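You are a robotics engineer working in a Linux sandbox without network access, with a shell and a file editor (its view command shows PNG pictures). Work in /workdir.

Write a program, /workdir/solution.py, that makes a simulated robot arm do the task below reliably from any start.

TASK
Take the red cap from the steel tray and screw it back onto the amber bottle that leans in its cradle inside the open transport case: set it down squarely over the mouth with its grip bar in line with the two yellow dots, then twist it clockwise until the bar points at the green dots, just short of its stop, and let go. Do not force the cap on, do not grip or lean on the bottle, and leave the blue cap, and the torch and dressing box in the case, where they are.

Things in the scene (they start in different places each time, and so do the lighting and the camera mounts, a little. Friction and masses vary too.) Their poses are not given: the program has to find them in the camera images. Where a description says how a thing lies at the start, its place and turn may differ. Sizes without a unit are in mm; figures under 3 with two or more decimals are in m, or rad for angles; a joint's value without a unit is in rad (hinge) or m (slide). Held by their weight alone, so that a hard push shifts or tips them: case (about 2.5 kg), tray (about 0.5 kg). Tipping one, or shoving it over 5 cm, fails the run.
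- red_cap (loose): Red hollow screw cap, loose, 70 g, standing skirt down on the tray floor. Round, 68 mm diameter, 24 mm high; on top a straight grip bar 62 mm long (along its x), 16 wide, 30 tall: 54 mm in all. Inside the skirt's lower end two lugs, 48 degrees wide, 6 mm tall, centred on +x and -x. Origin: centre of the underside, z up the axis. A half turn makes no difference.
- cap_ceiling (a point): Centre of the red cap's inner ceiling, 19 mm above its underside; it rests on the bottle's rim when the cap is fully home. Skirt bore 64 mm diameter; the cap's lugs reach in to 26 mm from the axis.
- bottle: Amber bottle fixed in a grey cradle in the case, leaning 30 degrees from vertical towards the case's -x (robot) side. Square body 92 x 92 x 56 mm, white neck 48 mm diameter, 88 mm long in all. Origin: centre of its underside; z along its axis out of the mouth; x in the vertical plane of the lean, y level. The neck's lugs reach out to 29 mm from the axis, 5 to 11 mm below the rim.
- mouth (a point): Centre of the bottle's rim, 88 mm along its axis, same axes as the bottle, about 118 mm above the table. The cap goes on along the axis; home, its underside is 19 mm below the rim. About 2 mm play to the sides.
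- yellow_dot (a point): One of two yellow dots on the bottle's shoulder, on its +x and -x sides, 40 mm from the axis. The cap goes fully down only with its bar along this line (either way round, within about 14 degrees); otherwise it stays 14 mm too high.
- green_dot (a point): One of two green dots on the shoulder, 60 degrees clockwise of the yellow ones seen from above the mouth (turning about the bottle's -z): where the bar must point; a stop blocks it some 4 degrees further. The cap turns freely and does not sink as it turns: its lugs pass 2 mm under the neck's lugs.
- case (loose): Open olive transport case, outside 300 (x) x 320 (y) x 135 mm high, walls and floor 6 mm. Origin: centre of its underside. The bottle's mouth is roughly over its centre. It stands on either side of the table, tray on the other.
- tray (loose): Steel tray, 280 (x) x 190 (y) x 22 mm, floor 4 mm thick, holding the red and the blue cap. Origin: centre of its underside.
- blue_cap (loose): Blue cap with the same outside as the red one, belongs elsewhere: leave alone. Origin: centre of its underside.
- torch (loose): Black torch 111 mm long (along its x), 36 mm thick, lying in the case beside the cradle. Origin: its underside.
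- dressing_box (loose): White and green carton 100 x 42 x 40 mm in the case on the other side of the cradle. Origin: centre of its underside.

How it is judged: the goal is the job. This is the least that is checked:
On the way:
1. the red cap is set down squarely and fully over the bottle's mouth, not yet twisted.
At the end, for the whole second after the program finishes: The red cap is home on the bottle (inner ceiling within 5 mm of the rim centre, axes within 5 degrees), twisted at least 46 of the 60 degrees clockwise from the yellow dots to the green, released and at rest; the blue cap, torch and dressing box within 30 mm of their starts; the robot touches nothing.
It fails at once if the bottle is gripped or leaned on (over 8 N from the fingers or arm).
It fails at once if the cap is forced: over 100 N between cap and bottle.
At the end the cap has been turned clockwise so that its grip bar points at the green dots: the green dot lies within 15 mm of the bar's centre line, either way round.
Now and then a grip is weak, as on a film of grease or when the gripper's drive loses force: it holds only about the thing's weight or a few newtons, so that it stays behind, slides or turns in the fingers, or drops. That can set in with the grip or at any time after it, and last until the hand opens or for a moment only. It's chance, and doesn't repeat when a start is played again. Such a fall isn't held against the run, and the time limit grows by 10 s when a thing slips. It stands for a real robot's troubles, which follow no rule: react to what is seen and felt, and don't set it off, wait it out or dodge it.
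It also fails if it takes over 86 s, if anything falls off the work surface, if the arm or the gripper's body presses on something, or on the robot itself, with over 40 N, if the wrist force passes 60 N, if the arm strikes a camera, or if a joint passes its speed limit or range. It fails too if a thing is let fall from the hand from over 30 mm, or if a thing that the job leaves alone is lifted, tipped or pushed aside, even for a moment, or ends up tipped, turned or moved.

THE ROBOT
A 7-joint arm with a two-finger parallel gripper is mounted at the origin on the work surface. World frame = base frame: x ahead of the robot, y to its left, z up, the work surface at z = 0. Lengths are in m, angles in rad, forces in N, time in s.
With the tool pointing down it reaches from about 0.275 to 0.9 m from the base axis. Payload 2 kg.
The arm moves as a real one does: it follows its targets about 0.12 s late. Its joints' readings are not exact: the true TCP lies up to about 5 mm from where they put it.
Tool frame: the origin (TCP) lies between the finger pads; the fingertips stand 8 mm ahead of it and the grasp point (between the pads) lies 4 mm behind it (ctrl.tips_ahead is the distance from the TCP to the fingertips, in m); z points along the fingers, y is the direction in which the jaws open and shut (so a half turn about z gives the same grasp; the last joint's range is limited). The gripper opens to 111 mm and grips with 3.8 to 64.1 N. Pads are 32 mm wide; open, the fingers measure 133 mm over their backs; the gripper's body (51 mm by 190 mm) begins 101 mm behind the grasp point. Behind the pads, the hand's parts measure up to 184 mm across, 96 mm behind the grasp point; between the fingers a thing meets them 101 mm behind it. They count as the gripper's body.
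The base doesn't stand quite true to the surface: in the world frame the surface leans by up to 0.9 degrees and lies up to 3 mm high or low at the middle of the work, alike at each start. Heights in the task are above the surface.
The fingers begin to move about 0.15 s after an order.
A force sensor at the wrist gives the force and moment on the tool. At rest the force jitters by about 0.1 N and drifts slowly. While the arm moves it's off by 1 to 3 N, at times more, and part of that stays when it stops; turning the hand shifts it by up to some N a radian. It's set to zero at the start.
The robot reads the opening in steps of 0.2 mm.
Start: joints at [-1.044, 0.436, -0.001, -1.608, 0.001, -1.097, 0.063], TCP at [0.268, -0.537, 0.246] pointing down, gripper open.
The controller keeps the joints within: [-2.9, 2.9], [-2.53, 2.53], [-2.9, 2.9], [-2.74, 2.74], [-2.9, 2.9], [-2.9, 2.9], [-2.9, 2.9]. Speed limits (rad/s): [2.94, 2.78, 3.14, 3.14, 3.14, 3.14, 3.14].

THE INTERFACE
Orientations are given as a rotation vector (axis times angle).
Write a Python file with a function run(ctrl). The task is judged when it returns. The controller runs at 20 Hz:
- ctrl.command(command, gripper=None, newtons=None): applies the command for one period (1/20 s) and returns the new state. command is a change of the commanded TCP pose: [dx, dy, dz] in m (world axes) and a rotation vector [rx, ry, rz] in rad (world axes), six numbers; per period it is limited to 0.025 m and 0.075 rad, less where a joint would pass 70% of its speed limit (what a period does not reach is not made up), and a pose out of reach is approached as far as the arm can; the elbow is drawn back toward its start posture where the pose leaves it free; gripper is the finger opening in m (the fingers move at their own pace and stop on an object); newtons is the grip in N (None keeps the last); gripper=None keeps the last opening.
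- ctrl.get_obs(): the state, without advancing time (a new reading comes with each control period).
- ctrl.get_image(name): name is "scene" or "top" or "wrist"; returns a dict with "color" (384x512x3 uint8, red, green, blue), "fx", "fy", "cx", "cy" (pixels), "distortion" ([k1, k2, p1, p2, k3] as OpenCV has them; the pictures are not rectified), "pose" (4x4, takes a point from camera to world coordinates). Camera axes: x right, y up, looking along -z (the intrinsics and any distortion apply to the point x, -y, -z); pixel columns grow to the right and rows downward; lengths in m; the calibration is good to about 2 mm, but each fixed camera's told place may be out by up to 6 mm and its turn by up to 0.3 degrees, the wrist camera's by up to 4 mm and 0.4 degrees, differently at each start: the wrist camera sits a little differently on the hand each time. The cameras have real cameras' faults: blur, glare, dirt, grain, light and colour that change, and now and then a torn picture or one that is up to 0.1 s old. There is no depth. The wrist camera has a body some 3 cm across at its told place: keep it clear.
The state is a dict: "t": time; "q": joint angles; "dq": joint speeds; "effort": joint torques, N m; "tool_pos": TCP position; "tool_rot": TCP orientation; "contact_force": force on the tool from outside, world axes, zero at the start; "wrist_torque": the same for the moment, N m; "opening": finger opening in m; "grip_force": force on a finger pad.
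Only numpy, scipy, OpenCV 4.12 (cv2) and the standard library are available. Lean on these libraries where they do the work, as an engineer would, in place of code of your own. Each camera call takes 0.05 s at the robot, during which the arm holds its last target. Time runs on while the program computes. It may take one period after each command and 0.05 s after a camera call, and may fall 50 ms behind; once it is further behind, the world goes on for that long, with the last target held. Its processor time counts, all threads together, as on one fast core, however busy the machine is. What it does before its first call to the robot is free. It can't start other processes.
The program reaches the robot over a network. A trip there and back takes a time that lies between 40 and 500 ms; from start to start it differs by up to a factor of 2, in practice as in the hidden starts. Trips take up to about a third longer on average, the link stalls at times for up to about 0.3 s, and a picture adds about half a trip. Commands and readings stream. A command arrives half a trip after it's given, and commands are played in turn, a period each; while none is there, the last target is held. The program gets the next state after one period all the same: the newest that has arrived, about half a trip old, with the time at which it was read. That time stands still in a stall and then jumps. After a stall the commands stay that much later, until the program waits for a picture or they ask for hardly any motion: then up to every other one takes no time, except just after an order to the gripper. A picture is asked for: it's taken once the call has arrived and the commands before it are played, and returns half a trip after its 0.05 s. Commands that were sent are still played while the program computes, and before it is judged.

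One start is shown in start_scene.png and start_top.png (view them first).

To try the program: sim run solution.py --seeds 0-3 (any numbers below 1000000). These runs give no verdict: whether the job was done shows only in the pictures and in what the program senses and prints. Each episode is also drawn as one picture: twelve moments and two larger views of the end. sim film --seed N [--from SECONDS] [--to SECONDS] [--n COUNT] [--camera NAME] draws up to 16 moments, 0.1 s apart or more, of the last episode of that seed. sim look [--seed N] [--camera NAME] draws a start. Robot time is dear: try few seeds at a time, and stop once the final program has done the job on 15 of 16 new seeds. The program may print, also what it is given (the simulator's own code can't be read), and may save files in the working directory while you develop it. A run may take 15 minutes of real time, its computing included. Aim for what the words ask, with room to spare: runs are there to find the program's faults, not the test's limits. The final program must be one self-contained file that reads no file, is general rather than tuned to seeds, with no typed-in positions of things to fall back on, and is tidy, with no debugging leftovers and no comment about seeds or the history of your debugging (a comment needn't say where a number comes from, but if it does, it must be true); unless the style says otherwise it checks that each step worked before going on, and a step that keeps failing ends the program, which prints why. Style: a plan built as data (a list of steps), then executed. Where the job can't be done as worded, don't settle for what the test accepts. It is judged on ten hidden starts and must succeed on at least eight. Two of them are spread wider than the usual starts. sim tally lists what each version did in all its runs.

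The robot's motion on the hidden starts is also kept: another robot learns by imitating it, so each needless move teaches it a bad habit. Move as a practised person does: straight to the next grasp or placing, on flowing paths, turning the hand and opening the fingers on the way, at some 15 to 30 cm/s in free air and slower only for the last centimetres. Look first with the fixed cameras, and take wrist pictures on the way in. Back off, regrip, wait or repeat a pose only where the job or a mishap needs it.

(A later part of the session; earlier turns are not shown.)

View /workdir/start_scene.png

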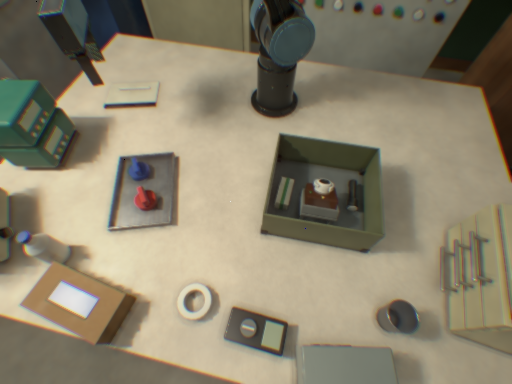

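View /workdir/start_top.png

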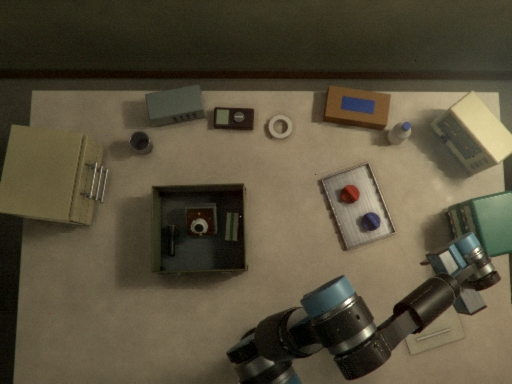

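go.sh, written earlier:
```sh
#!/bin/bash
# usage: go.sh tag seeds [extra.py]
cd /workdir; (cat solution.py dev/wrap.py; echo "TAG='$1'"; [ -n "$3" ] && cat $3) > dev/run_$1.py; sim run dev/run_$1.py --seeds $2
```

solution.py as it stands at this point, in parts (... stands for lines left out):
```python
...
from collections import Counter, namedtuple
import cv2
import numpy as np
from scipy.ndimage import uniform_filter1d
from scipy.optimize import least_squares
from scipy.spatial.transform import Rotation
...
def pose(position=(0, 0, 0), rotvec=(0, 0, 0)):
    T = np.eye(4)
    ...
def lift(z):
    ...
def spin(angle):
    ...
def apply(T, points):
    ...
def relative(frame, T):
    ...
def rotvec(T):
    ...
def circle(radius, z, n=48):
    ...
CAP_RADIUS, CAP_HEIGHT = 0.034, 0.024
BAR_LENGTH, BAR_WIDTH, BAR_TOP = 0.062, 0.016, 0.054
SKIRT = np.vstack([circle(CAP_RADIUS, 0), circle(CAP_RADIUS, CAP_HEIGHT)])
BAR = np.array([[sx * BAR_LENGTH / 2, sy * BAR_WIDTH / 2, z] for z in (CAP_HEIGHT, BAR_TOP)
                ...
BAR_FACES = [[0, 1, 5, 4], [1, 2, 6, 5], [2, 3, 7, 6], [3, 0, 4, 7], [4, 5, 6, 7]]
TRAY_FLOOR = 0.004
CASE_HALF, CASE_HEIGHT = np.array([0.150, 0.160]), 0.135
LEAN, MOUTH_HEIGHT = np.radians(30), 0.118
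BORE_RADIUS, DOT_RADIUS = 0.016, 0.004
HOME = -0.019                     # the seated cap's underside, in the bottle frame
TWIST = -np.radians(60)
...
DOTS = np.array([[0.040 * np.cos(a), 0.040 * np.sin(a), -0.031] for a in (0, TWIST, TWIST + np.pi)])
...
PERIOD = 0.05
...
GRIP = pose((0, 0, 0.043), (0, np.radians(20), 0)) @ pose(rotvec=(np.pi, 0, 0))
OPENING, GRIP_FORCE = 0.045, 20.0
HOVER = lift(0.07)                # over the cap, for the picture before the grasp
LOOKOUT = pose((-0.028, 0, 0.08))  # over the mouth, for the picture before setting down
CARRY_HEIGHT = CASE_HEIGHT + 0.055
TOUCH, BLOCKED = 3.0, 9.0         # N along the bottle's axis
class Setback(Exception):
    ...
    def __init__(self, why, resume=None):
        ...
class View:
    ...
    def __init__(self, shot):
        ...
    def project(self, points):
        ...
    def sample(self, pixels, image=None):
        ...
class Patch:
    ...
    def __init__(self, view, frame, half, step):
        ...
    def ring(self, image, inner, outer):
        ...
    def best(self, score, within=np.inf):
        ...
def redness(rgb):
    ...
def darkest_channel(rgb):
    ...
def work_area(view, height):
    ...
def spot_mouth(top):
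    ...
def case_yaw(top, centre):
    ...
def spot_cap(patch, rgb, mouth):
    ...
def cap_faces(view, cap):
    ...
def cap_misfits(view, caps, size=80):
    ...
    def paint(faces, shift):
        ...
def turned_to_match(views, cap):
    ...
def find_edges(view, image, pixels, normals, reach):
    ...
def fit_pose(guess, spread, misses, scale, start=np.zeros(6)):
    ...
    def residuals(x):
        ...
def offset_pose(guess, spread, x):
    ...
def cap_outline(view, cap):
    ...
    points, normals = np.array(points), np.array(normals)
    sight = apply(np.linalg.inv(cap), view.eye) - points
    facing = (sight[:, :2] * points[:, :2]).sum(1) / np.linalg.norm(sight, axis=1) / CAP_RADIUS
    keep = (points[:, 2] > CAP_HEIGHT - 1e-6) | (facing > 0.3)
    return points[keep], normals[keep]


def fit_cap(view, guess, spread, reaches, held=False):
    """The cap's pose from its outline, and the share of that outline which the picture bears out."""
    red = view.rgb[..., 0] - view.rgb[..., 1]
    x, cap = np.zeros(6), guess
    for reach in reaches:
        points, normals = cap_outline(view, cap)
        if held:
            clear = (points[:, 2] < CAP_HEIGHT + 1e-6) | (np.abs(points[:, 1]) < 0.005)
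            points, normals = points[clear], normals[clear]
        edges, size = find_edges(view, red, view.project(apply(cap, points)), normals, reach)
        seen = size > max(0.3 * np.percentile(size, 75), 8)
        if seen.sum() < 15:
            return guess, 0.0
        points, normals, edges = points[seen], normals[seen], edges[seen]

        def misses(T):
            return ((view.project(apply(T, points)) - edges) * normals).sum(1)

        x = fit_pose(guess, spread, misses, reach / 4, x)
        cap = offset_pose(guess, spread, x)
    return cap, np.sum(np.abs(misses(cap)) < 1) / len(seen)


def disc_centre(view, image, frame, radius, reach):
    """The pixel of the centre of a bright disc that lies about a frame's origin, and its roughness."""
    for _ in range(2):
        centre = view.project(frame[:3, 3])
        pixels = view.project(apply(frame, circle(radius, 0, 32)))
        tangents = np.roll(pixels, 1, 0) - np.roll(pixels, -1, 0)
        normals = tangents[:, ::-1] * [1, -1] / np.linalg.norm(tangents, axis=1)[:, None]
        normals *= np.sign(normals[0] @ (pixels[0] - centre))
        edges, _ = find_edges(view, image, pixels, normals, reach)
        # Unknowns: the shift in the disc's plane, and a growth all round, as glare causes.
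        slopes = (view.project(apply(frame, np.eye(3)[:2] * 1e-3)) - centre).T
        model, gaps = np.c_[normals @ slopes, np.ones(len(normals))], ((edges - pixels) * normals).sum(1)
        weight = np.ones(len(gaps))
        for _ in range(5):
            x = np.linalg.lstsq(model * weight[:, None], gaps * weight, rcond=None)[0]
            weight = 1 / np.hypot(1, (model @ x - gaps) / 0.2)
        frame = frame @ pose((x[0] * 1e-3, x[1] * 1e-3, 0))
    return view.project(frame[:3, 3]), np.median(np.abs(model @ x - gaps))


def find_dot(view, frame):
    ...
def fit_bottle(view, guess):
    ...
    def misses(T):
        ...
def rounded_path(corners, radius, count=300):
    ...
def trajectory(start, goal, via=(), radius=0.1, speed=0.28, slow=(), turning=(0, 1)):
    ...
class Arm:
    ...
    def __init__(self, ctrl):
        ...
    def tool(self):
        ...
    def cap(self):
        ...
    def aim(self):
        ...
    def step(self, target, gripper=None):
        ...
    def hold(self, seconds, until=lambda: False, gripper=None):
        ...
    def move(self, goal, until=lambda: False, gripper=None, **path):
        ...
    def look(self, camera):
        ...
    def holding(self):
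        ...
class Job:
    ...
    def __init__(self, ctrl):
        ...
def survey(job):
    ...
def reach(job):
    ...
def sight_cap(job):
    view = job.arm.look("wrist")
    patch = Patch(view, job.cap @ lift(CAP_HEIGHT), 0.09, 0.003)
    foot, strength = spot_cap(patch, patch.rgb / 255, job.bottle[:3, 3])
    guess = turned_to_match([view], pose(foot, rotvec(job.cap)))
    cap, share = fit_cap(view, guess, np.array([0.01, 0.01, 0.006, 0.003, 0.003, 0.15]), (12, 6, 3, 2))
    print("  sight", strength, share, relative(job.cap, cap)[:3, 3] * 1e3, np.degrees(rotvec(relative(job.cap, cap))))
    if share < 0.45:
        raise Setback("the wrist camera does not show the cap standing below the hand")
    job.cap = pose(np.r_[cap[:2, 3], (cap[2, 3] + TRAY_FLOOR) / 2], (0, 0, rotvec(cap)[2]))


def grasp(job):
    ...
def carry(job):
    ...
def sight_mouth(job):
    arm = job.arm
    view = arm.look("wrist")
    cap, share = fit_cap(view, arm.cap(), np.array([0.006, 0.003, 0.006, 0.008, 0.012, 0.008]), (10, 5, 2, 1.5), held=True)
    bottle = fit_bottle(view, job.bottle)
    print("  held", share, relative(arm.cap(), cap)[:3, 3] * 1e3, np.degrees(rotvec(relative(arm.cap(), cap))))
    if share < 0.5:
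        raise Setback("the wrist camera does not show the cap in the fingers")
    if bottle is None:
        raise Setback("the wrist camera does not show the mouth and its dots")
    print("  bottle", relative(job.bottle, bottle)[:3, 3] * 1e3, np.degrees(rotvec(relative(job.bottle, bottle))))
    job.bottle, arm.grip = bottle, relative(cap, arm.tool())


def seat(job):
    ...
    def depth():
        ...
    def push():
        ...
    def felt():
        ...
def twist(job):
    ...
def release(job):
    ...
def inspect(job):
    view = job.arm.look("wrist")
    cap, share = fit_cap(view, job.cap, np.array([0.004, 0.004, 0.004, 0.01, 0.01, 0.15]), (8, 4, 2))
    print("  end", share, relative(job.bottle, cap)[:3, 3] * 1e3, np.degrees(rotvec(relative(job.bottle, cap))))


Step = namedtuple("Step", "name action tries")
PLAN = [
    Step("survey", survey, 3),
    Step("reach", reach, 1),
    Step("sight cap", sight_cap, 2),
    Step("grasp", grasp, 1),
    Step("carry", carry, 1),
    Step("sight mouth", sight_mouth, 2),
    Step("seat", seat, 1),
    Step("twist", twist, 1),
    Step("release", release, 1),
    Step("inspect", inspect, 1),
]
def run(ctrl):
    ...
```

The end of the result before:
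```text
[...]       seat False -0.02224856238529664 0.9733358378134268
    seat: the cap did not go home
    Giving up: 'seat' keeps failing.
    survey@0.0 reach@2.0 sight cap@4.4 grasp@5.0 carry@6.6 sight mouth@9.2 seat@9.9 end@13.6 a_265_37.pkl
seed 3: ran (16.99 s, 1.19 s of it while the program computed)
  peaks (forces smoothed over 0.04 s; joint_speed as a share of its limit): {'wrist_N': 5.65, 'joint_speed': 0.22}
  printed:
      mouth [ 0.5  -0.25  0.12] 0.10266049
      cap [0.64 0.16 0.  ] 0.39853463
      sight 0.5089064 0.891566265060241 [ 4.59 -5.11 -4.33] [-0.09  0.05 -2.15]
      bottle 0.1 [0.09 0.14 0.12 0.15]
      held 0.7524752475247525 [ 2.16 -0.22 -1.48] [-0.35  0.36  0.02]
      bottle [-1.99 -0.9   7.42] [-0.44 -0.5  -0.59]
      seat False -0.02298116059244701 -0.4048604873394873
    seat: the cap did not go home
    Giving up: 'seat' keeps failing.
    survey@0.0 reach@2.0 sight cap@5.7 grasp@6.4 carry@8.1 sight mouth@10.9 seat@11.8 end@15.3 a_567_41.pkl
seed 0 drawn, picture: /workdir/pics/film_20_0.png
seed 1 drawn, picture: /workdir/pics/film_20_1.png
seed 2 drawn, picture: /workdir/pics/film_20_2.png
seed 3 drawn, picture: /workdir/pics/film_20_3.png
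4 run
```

```bash
cd /workdir; cat > dev/tr.py <<'E'
import sys;sys.path.insert(0,'.')
from solution import *
import pickle
np.set_printoptions(precision=2,suppress=True,linewidth=170)
r=pickle.load(open('data/'+sys.argv[1],'rb')); steps=sys.argv[2].split(','); k=int(sys.argv[3]) if len(sys.argv)>3 else 2
_,_,B,G=[i for i in r['info'] if i[0]=='sight mouth'][-1]; Gi=np.linalg.inv(G)
for st,T,o in r['log'][::k]:
    if st in steps:
        c=relative(B,T@Gi); M=pose(o['tool_pos'],o['tool_rot']); m=relative(B,M@Gi)
        print(st,'%.2f'%o['t'],c[:3,3]*1e3,m[:3,3]*1e3,np.degrees(rotvec(m)),'F',o['contact_force']@B[:3,:3],'M',o['wrist_torque']@B[:3,:3],'%.1f %.1f'%(o['opening']*1e3,o['grip_force']))
E
ls data; python3 dev/tr.py a_904_37.pkl seat;  python3 dev/tr.py a_567_41.pkl seat 3
```

View /workdir/pics/film_20_3.png

```text
a_265_37.pkl
a_567_41.pkl
a_904_37.pkl
fix_1799218666663.pkl
fix_1799218667404.pkl
fix_1799218667924.pkl
fix_1799218667987.pkl
fix_1799218676204.pkl
fix_1799218676777.pkl
fix_1799218677074.pkl
fix_1799218678017.pkl
p2_474.pkl
p2_501.pkl
p2_537.pkl
p3_474.pkl
p3_501.pkl
p3_504.pkl
p3_537.pkl
seat 12.00 [-22.14   0.24  76.46] [-21.41  -0.31  76.97] [ 0.53 -0.09  0.68] F [-0.87 -0.13 -0.75] M [0.01 0.25 0.  ] 16.1 19.8
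seat 12.07 [-20.99   0.23  74.29] [-21.46  -0.29  76.97] [ 0.53 -0.09  0.69] F [-0.97 -0.   -0.78] M [0.   0.25 0.  ] 16.1 19.8
seat 12.16 [-17.85   0.19  68.42] [-21.48  -0.27  76.97] [ 0.53 -0.09  0.69] F [-1.01  0.04 -0.76] M [ 0.    0.25 -0.01] 16.1 19.8
seat 12.29 [-12.89   0.14  59.14] [-21.5   -0.27  76.97] [ 0.53 -0.09  0.7 ] F [-1.01 -0.22 -0.74] M [0.   0.25 0.  ] 16.1 19.8
seat 12.38 [-7.7   0.08 48.51] [-21.5   -0.26  76.96] [ 0.53 -0.09  0.7 ] F [-1.12 -0.01 -0.98] M [0.   0.26 0.01] 16.1 19.8
seat 12.50 [-3.77  0.04 37.33] [-21.48  -0.27  76.91] [ 0.53 -0.09  0.73] F [-0.73 -0.08 -0.64] M [-0.    0.25  0.  ] 16.1 19.8
seat 12.61 [-1.23  0.01 25.82] [-20.53   0.47  75.44] [ 0.62 -0.12  0.81] F [-1.39  0.13  0.01] M [ 0.   0.3 -0. ] 16.1 19.8
seat 12.71 [-0.16  0.   15.71] [-17.55   1.09  70.31] [ 0.65 -0.15  0.74] F [-1.21 -0.45  0.28] M [ 0.01  0.31 -0.01] 16.1 19.8
seat 12.77 [-0.    0.    9.23] [-14.84   0.98  65.28] [ 0.57 -0.14  0.64] F [-1.41 -0.08  0.13] M [ 0.02  0.29 -0.01] 16.1 19.8
seat 12.91 [0.   0.   6.15] [-7.47 -0.29 49.44] [ 0.18 -0.09  0.28] F [-1.06 -0.44 -0.71] M [ 0.    0.25 -0.  ] 16.1 19.8
seat 12.98 [-0.    0.    4.15] [-4.26 -0.89 40.6 ] [ 0.01 -0.06  0.11] F [-0.68 -0.58 -0.37] M [ 0.    0.23 -0.  ] 16.1 19.8
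seat 13.10 [-0.    0.    2.15] [-0.69 -1.49 27.23] [-0.13 -0.07 -0.05] F [-1.11  0.46 -1.07] M [ 0.03  0.24 -0.  ] 16.1 19.8
seat 13.21 [0.   0.   0.16] [ 0.71 -2.09 16.19] [-0.19 -0.06 -0.1 ] F [-0.54 -0.56 -1.05] M [-0.01  0.21  0.  ] 16.1 19.8
seat 13.28 [-0.    0.   -1.84] [ 0.52 -2.04 10.74] [-0.2  -0.03 -0.07] F [-1.32 -0.69 -1.34] M [-0.01  0.24  0.  ] 16.1 19.8
seat 13.40 [-0.    0.   -3.84] [ 0.23 -1.31  6.68] [-0.12 -0.03 -0.  ] F [-1.4  -0.21 -0.58] M [ 0.01  0.27 -0.  ] 16.1 19.8
seat 13.51 [-0.    0.   -5.83] [ 0.68 -0.11  5.38] [ 0.04 -0.1   0.02] F [-1.34  0.09 -0.21] M [ 0.02  0.27 -0.01] 16.1 19.8
seat 13.61 [ 0.    0.   -7.83] [0.84 0.54 3.85] [ 0.11 -0.13  0.03] F [-1.02 -0.05 -0.39] M [ 0.01  0.26 -0.  ] 16.1 19.8
seat 13.69 [-0.    0.   -9.83] [0.64 0.6  2.06] [ 0.11 -0.12  0.05] F [-0.86  0.07 -0.37] M [ 0.01  0.26 -0.  ] 16.1 19.8
seat 13.78 [  0.     0.   -11.82] [ 0.34  0.5  -0.08] [ 0.08 -0.08  0.06] F [-0.93 -0.02 -0.44] M [ 0.01  0.25 -0.  ] 16.1 19.8
seat 13.90 [ -0.     0.   -13.81] [ 0.26  0.24 -2.7 ] [ 0.05 -0.07  0.05] F [-1.29 -0.16 -0.04] M [ 0.02  0.27 -0.  ] 16.1 19.8
seat 14.01 [ -0.     0.   -15.53] [ 0.48 -0.13 -4.97] [ 0.02 -0.08  0.02] F [-1.18 -0.09 -0.15] M [ 0.01  0.26 -0.01] 16.1 19.8
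seat 14.10 [ -0.     0.   -16.85] [ 0.58 -0.24 -6.82] [ 0.01 -0.08  0.01] F [-1.12  0.    0.11] M [ 0.01  0.27 -0.  ] 16.1 19.8
seat 14.18 [ -0.     0.   -17.87] [ 0.62 -0.27 -8.31] [ 0.01 -0.08  0.01] F [-1.22  0.06 -0.24] M [0.01 0.26 0.  ] 16.1 19.8
seat 14.30 [  0.     0.   -18.87] [  0.34  -0.41 -10.76] [-0.02 -0.05 -0.  ] F [-2.38  0.33  1.44] M [ 0.09  0.8  -0.04] 15.9 19.7
seat 14.40 [ -0.     0.   -19.87] [ -0.28  -0.56 -12.68] [-0.04  0.01  0.02] F [-3.12 -0.36 -0.2 ] M [ 0.05  0.91 -0.02] 15.9 19.8
seat 14.51 [ -0.     0.   -20.87] [ -0.37  -0.69 -14.74] [-0.05  0.01  0.02] F [-3.72  0.25  0.63] M [ 0.09  1.07 -0.03] 15.9 19.8
seat 14.61 [ -0.     0.   -21.84] [ -0.33  -0.79 -16.16] [-0.06  0.01  0.02] F [-4.52 -0.12  0.43] M [ 0.09  1.25 -0.04] 15.9 19.8
seat 14.71 [ -0.    0.  -22.6] [ -0.27  -0.79 -17.17] [-0.06  0.    0.02] F [-5.24  0.04  0.48] M [ 0.07  1.42 -0.03] 15.9 19.9
seat 14.81 [ -0.     0.   -22.95] [ -0.2   -0.76 -18.08] [-0.05 -0.    0.02] F [-5.48  0.22  0.67] M [ 0.06  1.55 -0.03] 15.9 19.9
seat 14.89 [  0.   0. -23.] [ -0.14  -0.72 -18.89] [-0.05 -0.01  0.01] F [-5.98 -0.22  0.94] M [ 0.04  1.65 -0.03] 15.9 19.9
seat 15.01 [  0.   0. -23.] [ -0.09  -0.71 -20.09] [-0.05 -0.01  0.01] F [-6.5  -0.18  0.98] M [ 0.04  1.71 -0.03] 15.9 19.9
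seat 15.07 [  0.   0. -23.] [ -0.08  -0.7  -20.68] [-0.05 -0.01  0.01] F [-6.36 -0.03  1.01] M [ 0.04  1.69 -0.03] 15.9 19.9
seat 15.21 [  0.   0. -23.] [ -0.07  -0.72 -21.93] [-0.05 -0.01  0.01] F [-6.29 -0.3   1.  ] M [ 0.05  1.68 -0.03] 15.9 19.9
seat 15.31 [  0.   0. -23.] [ -0.06  -0.75 -22.41] [-0.05 -0.01  0.01] F [-6.21 -0.21  0.6 ] M [ 0.01  1.61 -0.02] 15.9 19.9
seat 15.38 [  0.   0. -23.] [ -0.02  -0.84 -22.57] [-0.06 -0.01 -0.01] F [-6.67 -0.01  0.81] M [ 0.13  1.76 -0.06] 15.9 19.9
seat 15.51 [  0.   0. -23.] [  0.04  -0.93 -22.63] [-0.06 -0.   -0.05] F [-7.31  0.56  0.63] M [ 0.28  1.91 -0.11] 15.9 20.0
seat 15.61 [  0.   0. -23.] [  0.12  -0.99 -22.68] [-0.06 -0.   -0.08] F [-7.04  0.49 -0.04] M [ 0.25  1.77 -0.1 ] 15.9 20.0
seat 11.87 [-22.76  -0.12  70.57] [-22.51  -0.1   71.61] [0.14 0.79 0.65] F [-1.01 -0.3  -1.12] M [-0.01  0.24  0.01] 15.9 19.9
seat 12.02 [-18.32  -0.09  63.64] [-22.56  -0.26  71.72] [0.12 0.78 0.64] F [-1.05 -0.06 -0.93] M [-0.    0.25 -0.  ] 15.9 19.9
seat 12.17 [-9.73 -0.05 49.65] [-22.52  -0.65  71.71] [0.07 0.77 0.6 ] F [-1.04 -0.34 -1.04] M [-0.02  0.27 -0.  ] 15.9 19.9
seat 12.32 [-3.13 -0.02 33.17] [-19.71  -0.41  68.35] [0.04 0.62 0.54] F [-1.51  0.16 -0.34] M [ 0.01  0.31 -0.01] 15.9 19.9
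seat 12.45 [-0.26 -0.   16.9 ] [-12.73  -0.89  57.74] [-0.01  0.41  0.48] F [-0.7  -0.26 -0.95] M [-0.    0.26  0.  ] 15.9 19.9
seat 12.60 [0.   0.   7.66] [-5.62 -0.4  41.06] [0.05 0.2  0.22] F [-0.53 -0.22 -0.88] M [-0.01  0.22 -0.01] 15.9 19.9
seat 12.76 [0.   0.   4.22] [-1.27 -0.53 24.94] [ 0.   -0.02  0.02] F [-0.84 -0.29 -0.89] M [-0.01  0.24  0.  ] 15.9 19.9
seat 12.91 [0.   0.   1.23] [-0.25 -0.14 11.34] [0.05 0.02 0.01] F [-0.58  0.24 -2.  ] M [ 0.    0.25 -0.01] 15.9 19.9
seat 13.07 [ 0.    0.   -1.77] [ 0.66 -0.41  5.71] [ 0.02 -0.08 -0.07] F [-1.12  0.2  -1.15] M [-0.    0.26  0.01] 15.9 19.9
seat 13.22 [ 0.    0.   -4.76] [ 1.89 -0.89  3.71] [-0.06 -0.23 -0.02] F [-0.87 -0.35 -0.63] M [-0.02  0.26  0.  ] 15.9 19.9
seat 13.32 [ 0.    0.   -7.76] [ 1.45 -0.69  1.74] [-0.04 -0.19 -0.02] F [-0.96  0.15 -0.56] M [ 0.    0.27 -0.  ] 15.9 19.9
seat 13.52 [  0.     0.   -10.75] [ 0.79 -0.47 -2.47] [-0.01 -0.11 -0.01] F [-0.87 -0.22 -0.98] M [-0.01  0.25  0.  ] 15.9 19.9
seat 13.67 [  0.     0.   -13.74] [ 0.62 -0.47 -5.57] [-0.   -0.09 -0.  ] F [-0.65  0.04 -0.88] M [-0.01  0.26  0.01] 15.9 19.9
seat 13.82 [  0.     0.   -16.28] [ 0.59 -0.48 -8.54] [-0.01 -0.09 -0.  ] F [-0.55 -0.45 -0.63] M [-0.01  0.26  0.01] 15.9 19.9
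seat 13.97 [  0.     0.   -17.97] [  0.5   -0.43 -11.52] [ 0.   -0.08 -0.  ] F [-1.33 -0.01 -0.16] M [ 0.03  0.46 -0.  ] 15.9 19.9
seat 14.12 [  0.     0.   -19.47] [  0.13  -0.27 -14.4 ] [ 0.02 -0.04 -0.01] F [-1.76  0.48 -0.63] M [ 0.04  0.46 -0.01] 15.9 19.9
seat 14.23 [  0.     0.   -20.97] [  0.13  -0.26 -16.19] [ 0.02 -0.04 -0.01] F [-1.72  0.23 -0.92] M [ 0.06  0.51 -0.01] 15.9 19.9
seat 14.40 [  0.     0.   -22.35] [  0.17  -0.28 -17.87] [ 0.02 -0.04 -0.01] F [-2.19 -0.02 -0.7 ] M [ 0.09  0.63 -0.02] 15.9 19.9
seat 14.55 [  0.     0.   -22.96] [  0.21  -0.29 -19.3 ] [ 0.02 -0.05 -0.01] F [-2.72  0.34 -0.41] M [ 0.11  0.71 -0.02] 15.9 19.9
seat 14.68 [  0.   0. -23.] [  0.24  -0.3  -20.69] [ 0.02 -0.05 -0.01] F [-2.98  0.59 -0.33] M [ 0.13  0.76 -0.03] 15.9 19.9
seat 14.85 [  0.   0. -23.] [  0.25  -0.31 -22.1 ] [ 0.02 -0.05 -0.01] F [-3.04  0.37 -0.13] M [ 0.14  0.78 -0.03] 15.9 19.9
seat 14.98 [  0.   0. -23.] [  0.24  -0.33 -22.53] [ 0.02 -0.05 -0.01] F [-2.86  0.49 -0.26] M [ 0.16  0.78 -0.04] 15.9 19.9
seat 15.16 [  0.   0. -23.] [  0.19  -0.4  -22.9 ] [ 0.01 -0.04 -0.01] F [-2.42  0.32 -0.29] M [ 0.14  0.68 -0.03] 15.9 19.9
seat 15.32 [  0.   0. -23.] [  0.18  -0.42 -23.03] [ 0.01 -0.04 -0.01] F [-2.59  0.38 -1.1 ] M [ 0.11  0.62 -0.03] 15.9 19.9
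```

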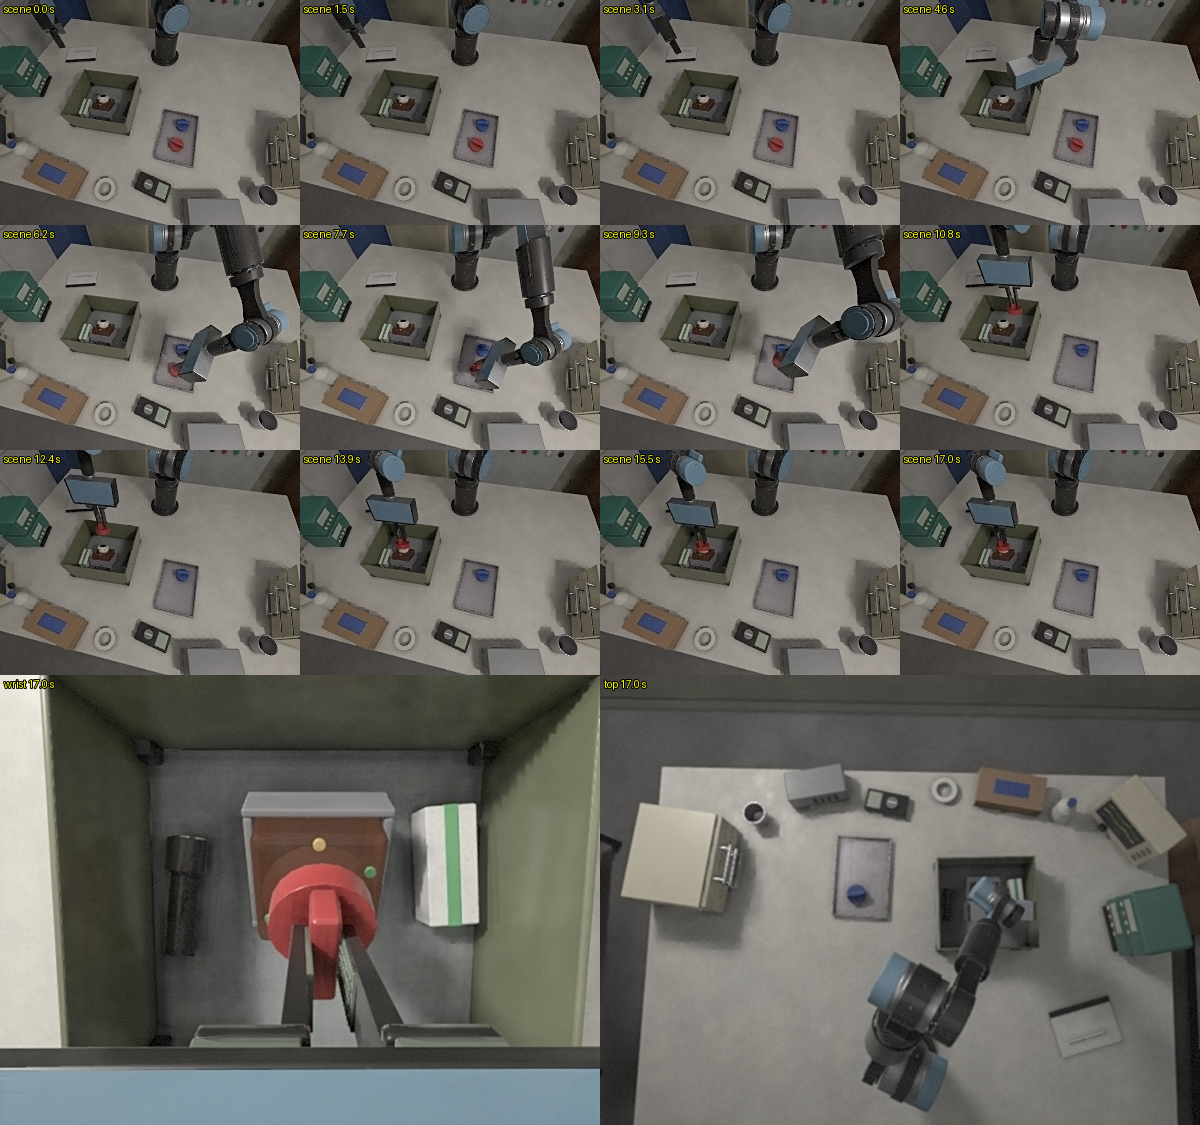

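```bash
cd /workdir; cat > dev/t6.py <<'E'
import sys;sys.path.insert(0,'.')
from solution import *
import pickle,glob
np.set_printoptions(precision=2,suppress=True,linewidth=190)
def draw(v,cap,z=4,n=400):
    u=v.project(apply(cap,[0,0,.02])); g=np.stack(np.meshgrid(np.arange(n),np.arange(n)),-1); im=v.sample(u+(g-n/2)/z).astype(np.uint8)
    for f in cap_faces(v,cap): cv2.polylines(im,[np.int32((f-u)*z+n/2)],True,(0,255,0))
    return im
if __name__=='__main__':
  row=[]
  for f in sorted(glob.glob('data/p3*')):
    r=pickle.load(open(f,'rb')); v=View(r['shots'][2][1]); c=r['cap']
    patch = Patch(v, c @ lift(CAP_HEIGHT), 0.09, 0.003)
    foot, strength = spot_cap(patch, patch.rgb / 255, np.zeros(3))
    g=pose(foot,rotvec(c)); A=np.arange(-90,90,15)
    m=cap_misfits(v,[g@spin(a) for a in np.radians(A)]); print(m-m.min())
    R=[fit_cap(v,g@spin(a),np.array([0.01, 0.01, 0.006, 0.003, 0.003, 0.15]), (12, 6, 3, 2)) for a in np.radians(A)]
    print(np.array([x[1] for x in R])); print(np.array([np.degrees(rotvec(relative(g,x[0]))[2]) for x in R]).round())
    red=v.rgb[...,0]-v.rgb[...,1]; im=draw(v,R[6][0]); v.rgb=np.repeat(np.clip(red,0,255)[...,None],3,2); row.append(np.vstack([im,draw(v,R[6][0])]))
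  cv2.imwrite('dev/v.png',np.hstack(row)[...,::-1])
E
python3 dev/t6.py
```

View /workdir/dev/v.png

```text
[0.91 0.99 1.03 1.02 0.82 0.51 0.   0.29 0.47 0.42 0.54 0.76]
[0.48 0.48 0.57 0.62 0.76 0.74 0.73 0.75 0.72 0.56 0.46 0.45]
[-93. -74. -46. -19.  -1.  -0.  -0.  -0.  -0.  20.  51.  62.]
[0.8  0.76 0.71 0.61 0.42 0.23 0.   0.17 0.48 0.71 0.81 0.83]
[0.48 0.57 0.68 0.73 0.74 0.91 0.88 0.87 0.73 0.68 0.65 0.63]
[-99. -61. -45. -24. -22.  -1.  -0.  -0.  19.  43.  52.  59.]
[0.95 0.9  0.9  0.87 0.71 0.32 0.   0.49 0.75 0.91 0.98 0.98]
[0.52 0.58 0.68 0.72 0.85 0.92 0.88 0.88 0.82 0.65 0.64 0.59]
[-86. -58. -42. -23.  -5.  -1.  -1.  -1.   3.  43.  54.  65.]
[0.04 0.12 0.2  0.28 0.42 0.43 0.38 0.32 0.56 0.4  0.13 0.  ]
[0.45 0.41 0.46 0.49 0.77 0.76 0.73 0.73 0.6  0.59 0.57 0.55]
[-88. -61. -48. -38.   1.   4.   4.   4.  21.  42.  50.  69.]
```

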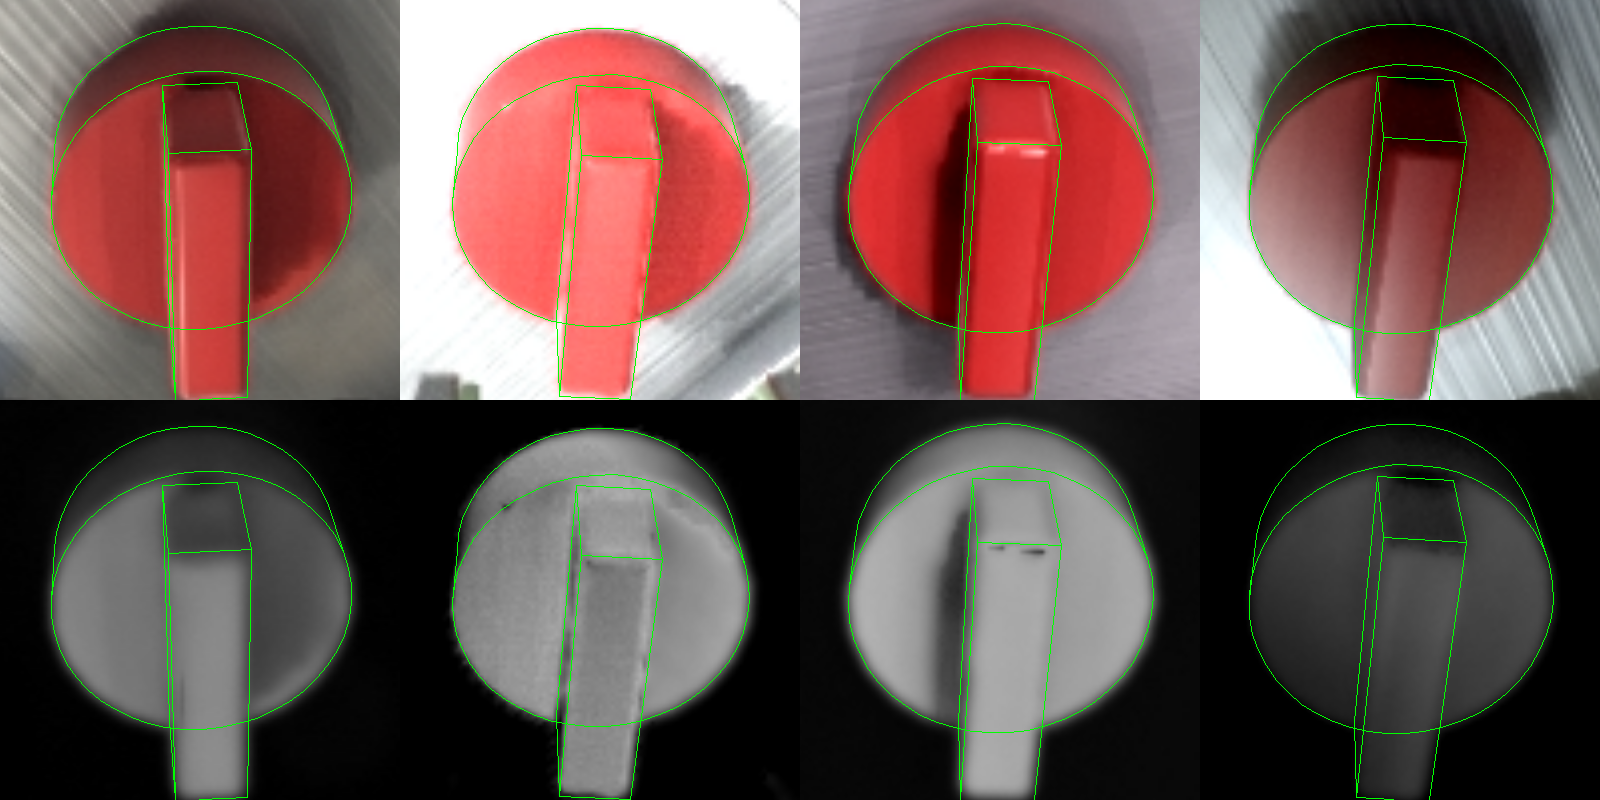

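```bash
cd /workdir; python3 - <<'E'
s=open('solution.py').read()
a=s.index('def fit_cap(');b=s.index('def disc_centre')
s=s[:a]+'''def fit_cap(view, guess, spread, reaches, held=False):
    """The cap's pose from its outline, with the shares of the skirt's outline and of the bar's
    that the picture bears out."""
    red = view.rgb[..., 0] - view.rgb[..., 1]
    x, cap = np.zeros(6), guess
    for reach in reaches:
        points, normals = cap_outline(view, cap)
        if held:
            clear = (points[:, 2] < CAP_HEIGHT + 1e-6) | (np.abs(points[:, 1]) < 0.005)
            points, normals = points[clear], normals[clear]
        edges, size = find_edges(view, red, view.project(apply(cap, points)), normals, reach)
        seen = size > max(0.25 * np.percentile(size, 75), 8)
        if seen.sum() < 15:
            return CapFit(guess, 0.0, 0.0)

        def misses(T):
            return ((view.project(apply(T, points)) - edges) * normals).sum(1) * seen

        x = fit_pose(guess, spread, misses, reach / 4, x)
        cap = offset_pose(guess, spread, x)
    bar, gap = points[:, 2] > CAP_HEIGHT + 1e-6, np.where(seen, np.abs(misses(cap)), np.inf)
    return CapFit(cap, np.mean(gap[~bar] < 1), np.sum(gap[bar] < 1.5) / max(bar.sum(), 4))


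'''+s[b:]
s=s.replace('''def fit_cap(''','''CapFit = namedtuple("CapFit", "pose skirt bar")


def fit_cap(''')
a=s.index('    guess = turned_to_match([view]');b=s.index('def grasp')
s=s[:a]+'''    guess = pose(foot, rotvec(job.cap))
    fit = fit_cap(view, guess, np.array([0.01, 0.01, 0.006, 0.003, 0.003, 0.15]), (12, 6, 3, 2))
    cap=fit.pose
    print("  sight", strength, fit[1:], relative(job.cap, cap)[:3, 3] * 1e3, np.degrees(rotvec(relative(job.cap, cap))))
    if min(fit.skirt,fit.bar) < 0.45:
        raise Setback("the wrist camera does not show the cap standing below the hand")
    job.cap = pose(np.r_[cap[:2, 3], (cap[2, 3] + TRAY_FLOOR) / 2], (0, 0, rotvec(cap)[2]))


'''+s[b:]
s=s.replace("cap, share = fit_cap","cap, share, bar = fit_cap").replace('"  held", share,','"  held", share, bar,').replace('"  end", share,','"  end", share, bar,')
open('solution.py','w').write(s)
E
cat > dev/x_probe.py <<'E'
def seat(job):
    arm=job.arm; B=job.bottle; rest=arm.state['contact_force']
    F=lambda:(arm.state['contact_force']-rest)@B[:3,:3]
    P=lambda:relative(B,arm.cap())[:3,3]*1e3
    arm.move(B@pose((-.002,0,.01)),via=[apply(B,(0,0,.035))],radius=.025,speed=.1); arm.hold(.4); arm.look('wrist')
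    arm.move(B@pose((-.002,0,-.017)),speed=.02,until=lambda:F()[2]>5)
    arm.move(B@pose((-.002,0,-.032)),speed=.004,until=lambda:F()[2]>2.5); z=P()[2]; print('bottom',P(),F())
    c=np.array([-.002,0,z*1e-3+.001]); arm.move(B@pose(c),speed=.02); arm.hold(.5); arm.look('wrist')
    for k in (0,1):
        for sg in (1,-1):
            d=np.eye(3)[k]*sg*.007
            arm.move(B@pose(c+d),speed=.004,until=lambda:-F()[k]*sg>2); print('side',k,sg,P(),F())
            arm.move(B@pose(c),speed=.03); arm.hold(.6)
    job.cap=B@pose(c)
PLAN[6]=Step('seat',seat,1)
E
dev/go.sh b 0-3 dev/x_probe.py
```

```text
seed 0: ran (36.13 s, 1.82 s of it while the program computed)
  peaks (forces smoothed over 0.04 s; joint_speed as a share of its limit): {'wrist_N': 19.14, 'joint_speed': 0.46}
  printed:
      mouth [0.5  0.22 0.12] 0.039566398
      cap [ 0.61 -0.23  0.  ] 0.5493139
      sight 0.347719 (np.float64(1.0), np.float64(0.9583333333333334)) [-11.9   -4.94  -2.53] [-0.11  0.05 -3.02]
      bottle 0.21 [0.1  0.22 0.18 0.12]
      held 0.7708333333333334 0.16666666666666666 [ 2.33 -0.61  0.57] [ 0.65  0.22 -0.02]
      bottle [-2.6  -1.56  5.8 ] [ 0.12 -0.21 -0.68]
    bottom [ -1.5   -0.2  -23.23] [ 0.32 -0.17  3.46]
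    side 0 1 [ -1.06  -0.39 -21.46] [-2.67  1.08 -0.64]
    side 0 -1 [ -3.14  -0.35 -21.78] [ 3.03 -1.09  0.29]
    side 1 1 [ -1.43   1.8  -21.77] [ 1.52 -2.35  0.04]
    side 1 -1 [ -1.26  -2.7  -21.74] [-1.05  2.44 -0.68]
      end 0.6515151515151515 0.7272727272727273 [ -5.2    1.06 -22.11] [  0.5   -0.51 -53.48]
    The cap is on the bottle, its bar at the green dots.
    survey@0.0 reach@2.9 sight cap@5.8 grasp@6.7 carry@8.5 sight mouth@11.5 seat@12.5 twist@29.3 release@31.8 inspect@33.5 end@34.5 b_904_176.pkl
seed 1: ran (11.61 s, 1.75 s of it while the program computed)
  peaks (forces smoothed over 0.04 s; joint_speed as a share of its limit): {'wrist_N': 2.23, 'joint_speed': 0.16}
  printed:
      mouth [ 0.54 -0.17  0.12] 0.056780484
      cap [0.44 0.3  0.  ] 0.44291592
      sight 0.29442662 (np.float64(0.847457627118644), np.float64(0.9090909090909091)) [ 8.6  -6.42 -9.27] [-0.08  0.   -4.18]
    carry: the cap left the fingers
    Giving up: 'carry' keeps failing.
    survey@0.0 reach@2.6 sight cap@6.5 grasp@7.3 carry@8.9 end@9.9 b_129_163.pkl
seed 2: ran (31.99 s, 1.99 s of it while the program computed)
  peaks (forces smoothed over 0.04 s; joint_speed as a share of its limit): {'wrist_N': 7.16, 'joint_speed': 0.33}
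  printed:
      mouth [0.47 0.09 0.12] 0.122493215
      cap [ 0.58 -0.25  0.  ] 0.5774275
      sight 0.3805681 (np.float64(0.9365079365079365), np.float64(1.0)) [ -4.66 -10.92  -5.09] [-0.08  0.03  3.3 ]
      bottle 0.07 [0.06 0.13 0.16 0.12]
      held 0.7684210526315789 1.0 [ 0.26 -2.31 -1.08] [-0.06 -0.04 -0.02]
      bottle [-7.91 -3.59  6.49] [-0.04 -0.42 -0.64]
    bottom [ -2.26  -0.84 -12.56] [-1.72  0.45  2.54]
    side 0 1 [ -1.11  -0.28 -11.08] [-2.04  0.47  2.46]
    side 0 -1 [ -6.89  -0.39 -11.06] [0.14 0.7  0.14]
    side 1 1 [ -1.86   4.91 -10.99] [-2.45 -1.88  2.24]
    side 1 -1 [ -1.58  -6.43 -11.02] [-2.85  2.14  2.84]
      end 0.16393442622950818 0.0 [  4.27  -4.24 -19.37] [  0.06   0.01 -55.94]
    The cap is on the bottle, its bar at the green dots.
    survey@0.0 reach@2.6 sight cap@4.9 grasp@5.5 carry@7.1 sight mouth@9.6 seat@10.5 twist@26.0 release@28.5 inspect@29.9 end@30.5 b_265_176.pkl
seed 3: ran (35.07 s, 1.42 s of it while the program computed)
  peaks (forces smoothed over 0.04 s; joint_speed as a share of its limit): {'wrist_N': 28.26, 'joint_speed': 0.22}
  printed:
      mouth [ 0.5  -0.25  0.12] 0.10266049
      cap [0.64 0.16 0.  ] 0.39853463
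      sight 0.5082726 (np.float64(1.0), np.float64(0.9090909090909091)) [ 4.61 -5.11 -4.35] [-0.09  0.05 -2.22]
      bottle 0.18 [0.04 0.1  0.11 0.11]
      held 0.7368421052631579 1.0 [ 2.01 -0.31 -1.63] [-0.38  0.36 -0.  ]
      bottle [-1.57 -0.58  9.06] [-0.58 -0.56 -0.65]
    bottom [ -1.49  -0.51 -27.3 ] [2.06 0.55 7.41]
    side 0 1 [  0.02  -0.24 -25.52] [-2.07  0.01 -0.24]
    side 0 -1 [ -2.78  -0.48 -25.76] [2.14 0.96 0.16]
    side 1 1 [ -0.86   2.8  -25.83] [ 0.12 -2.58 -0.12]
    side 1 -1 [ -1.4  -1.5 -25.9] [1.13 2.8  0.03]
      end 0.8571428571428571 1.0 [ -6.9    0.67 -28.13] [  0.42   0.33 -54.95]
    The cap is on the bottle, its bar at the green dots.
    survey@0.0 reach@2.3 sight cap@6.0 grasp@6.7 carry@8.4 sight mouth@11.2 seat@12.0 twist@28.9 release@31.4 inspect@32.9 end@33.6 b_567_171.pkl
seed 0 drawn, picture: /workdir/pics/film_24_0.png
seed 1 drawn, picture: /workdir/pics/film_24_1.png
seed 2 drawn, picture: /workdir/pics/film_24_2.png
seed 3 drawn, picture: /workdir/pics/film_24_3.png
4 run
```

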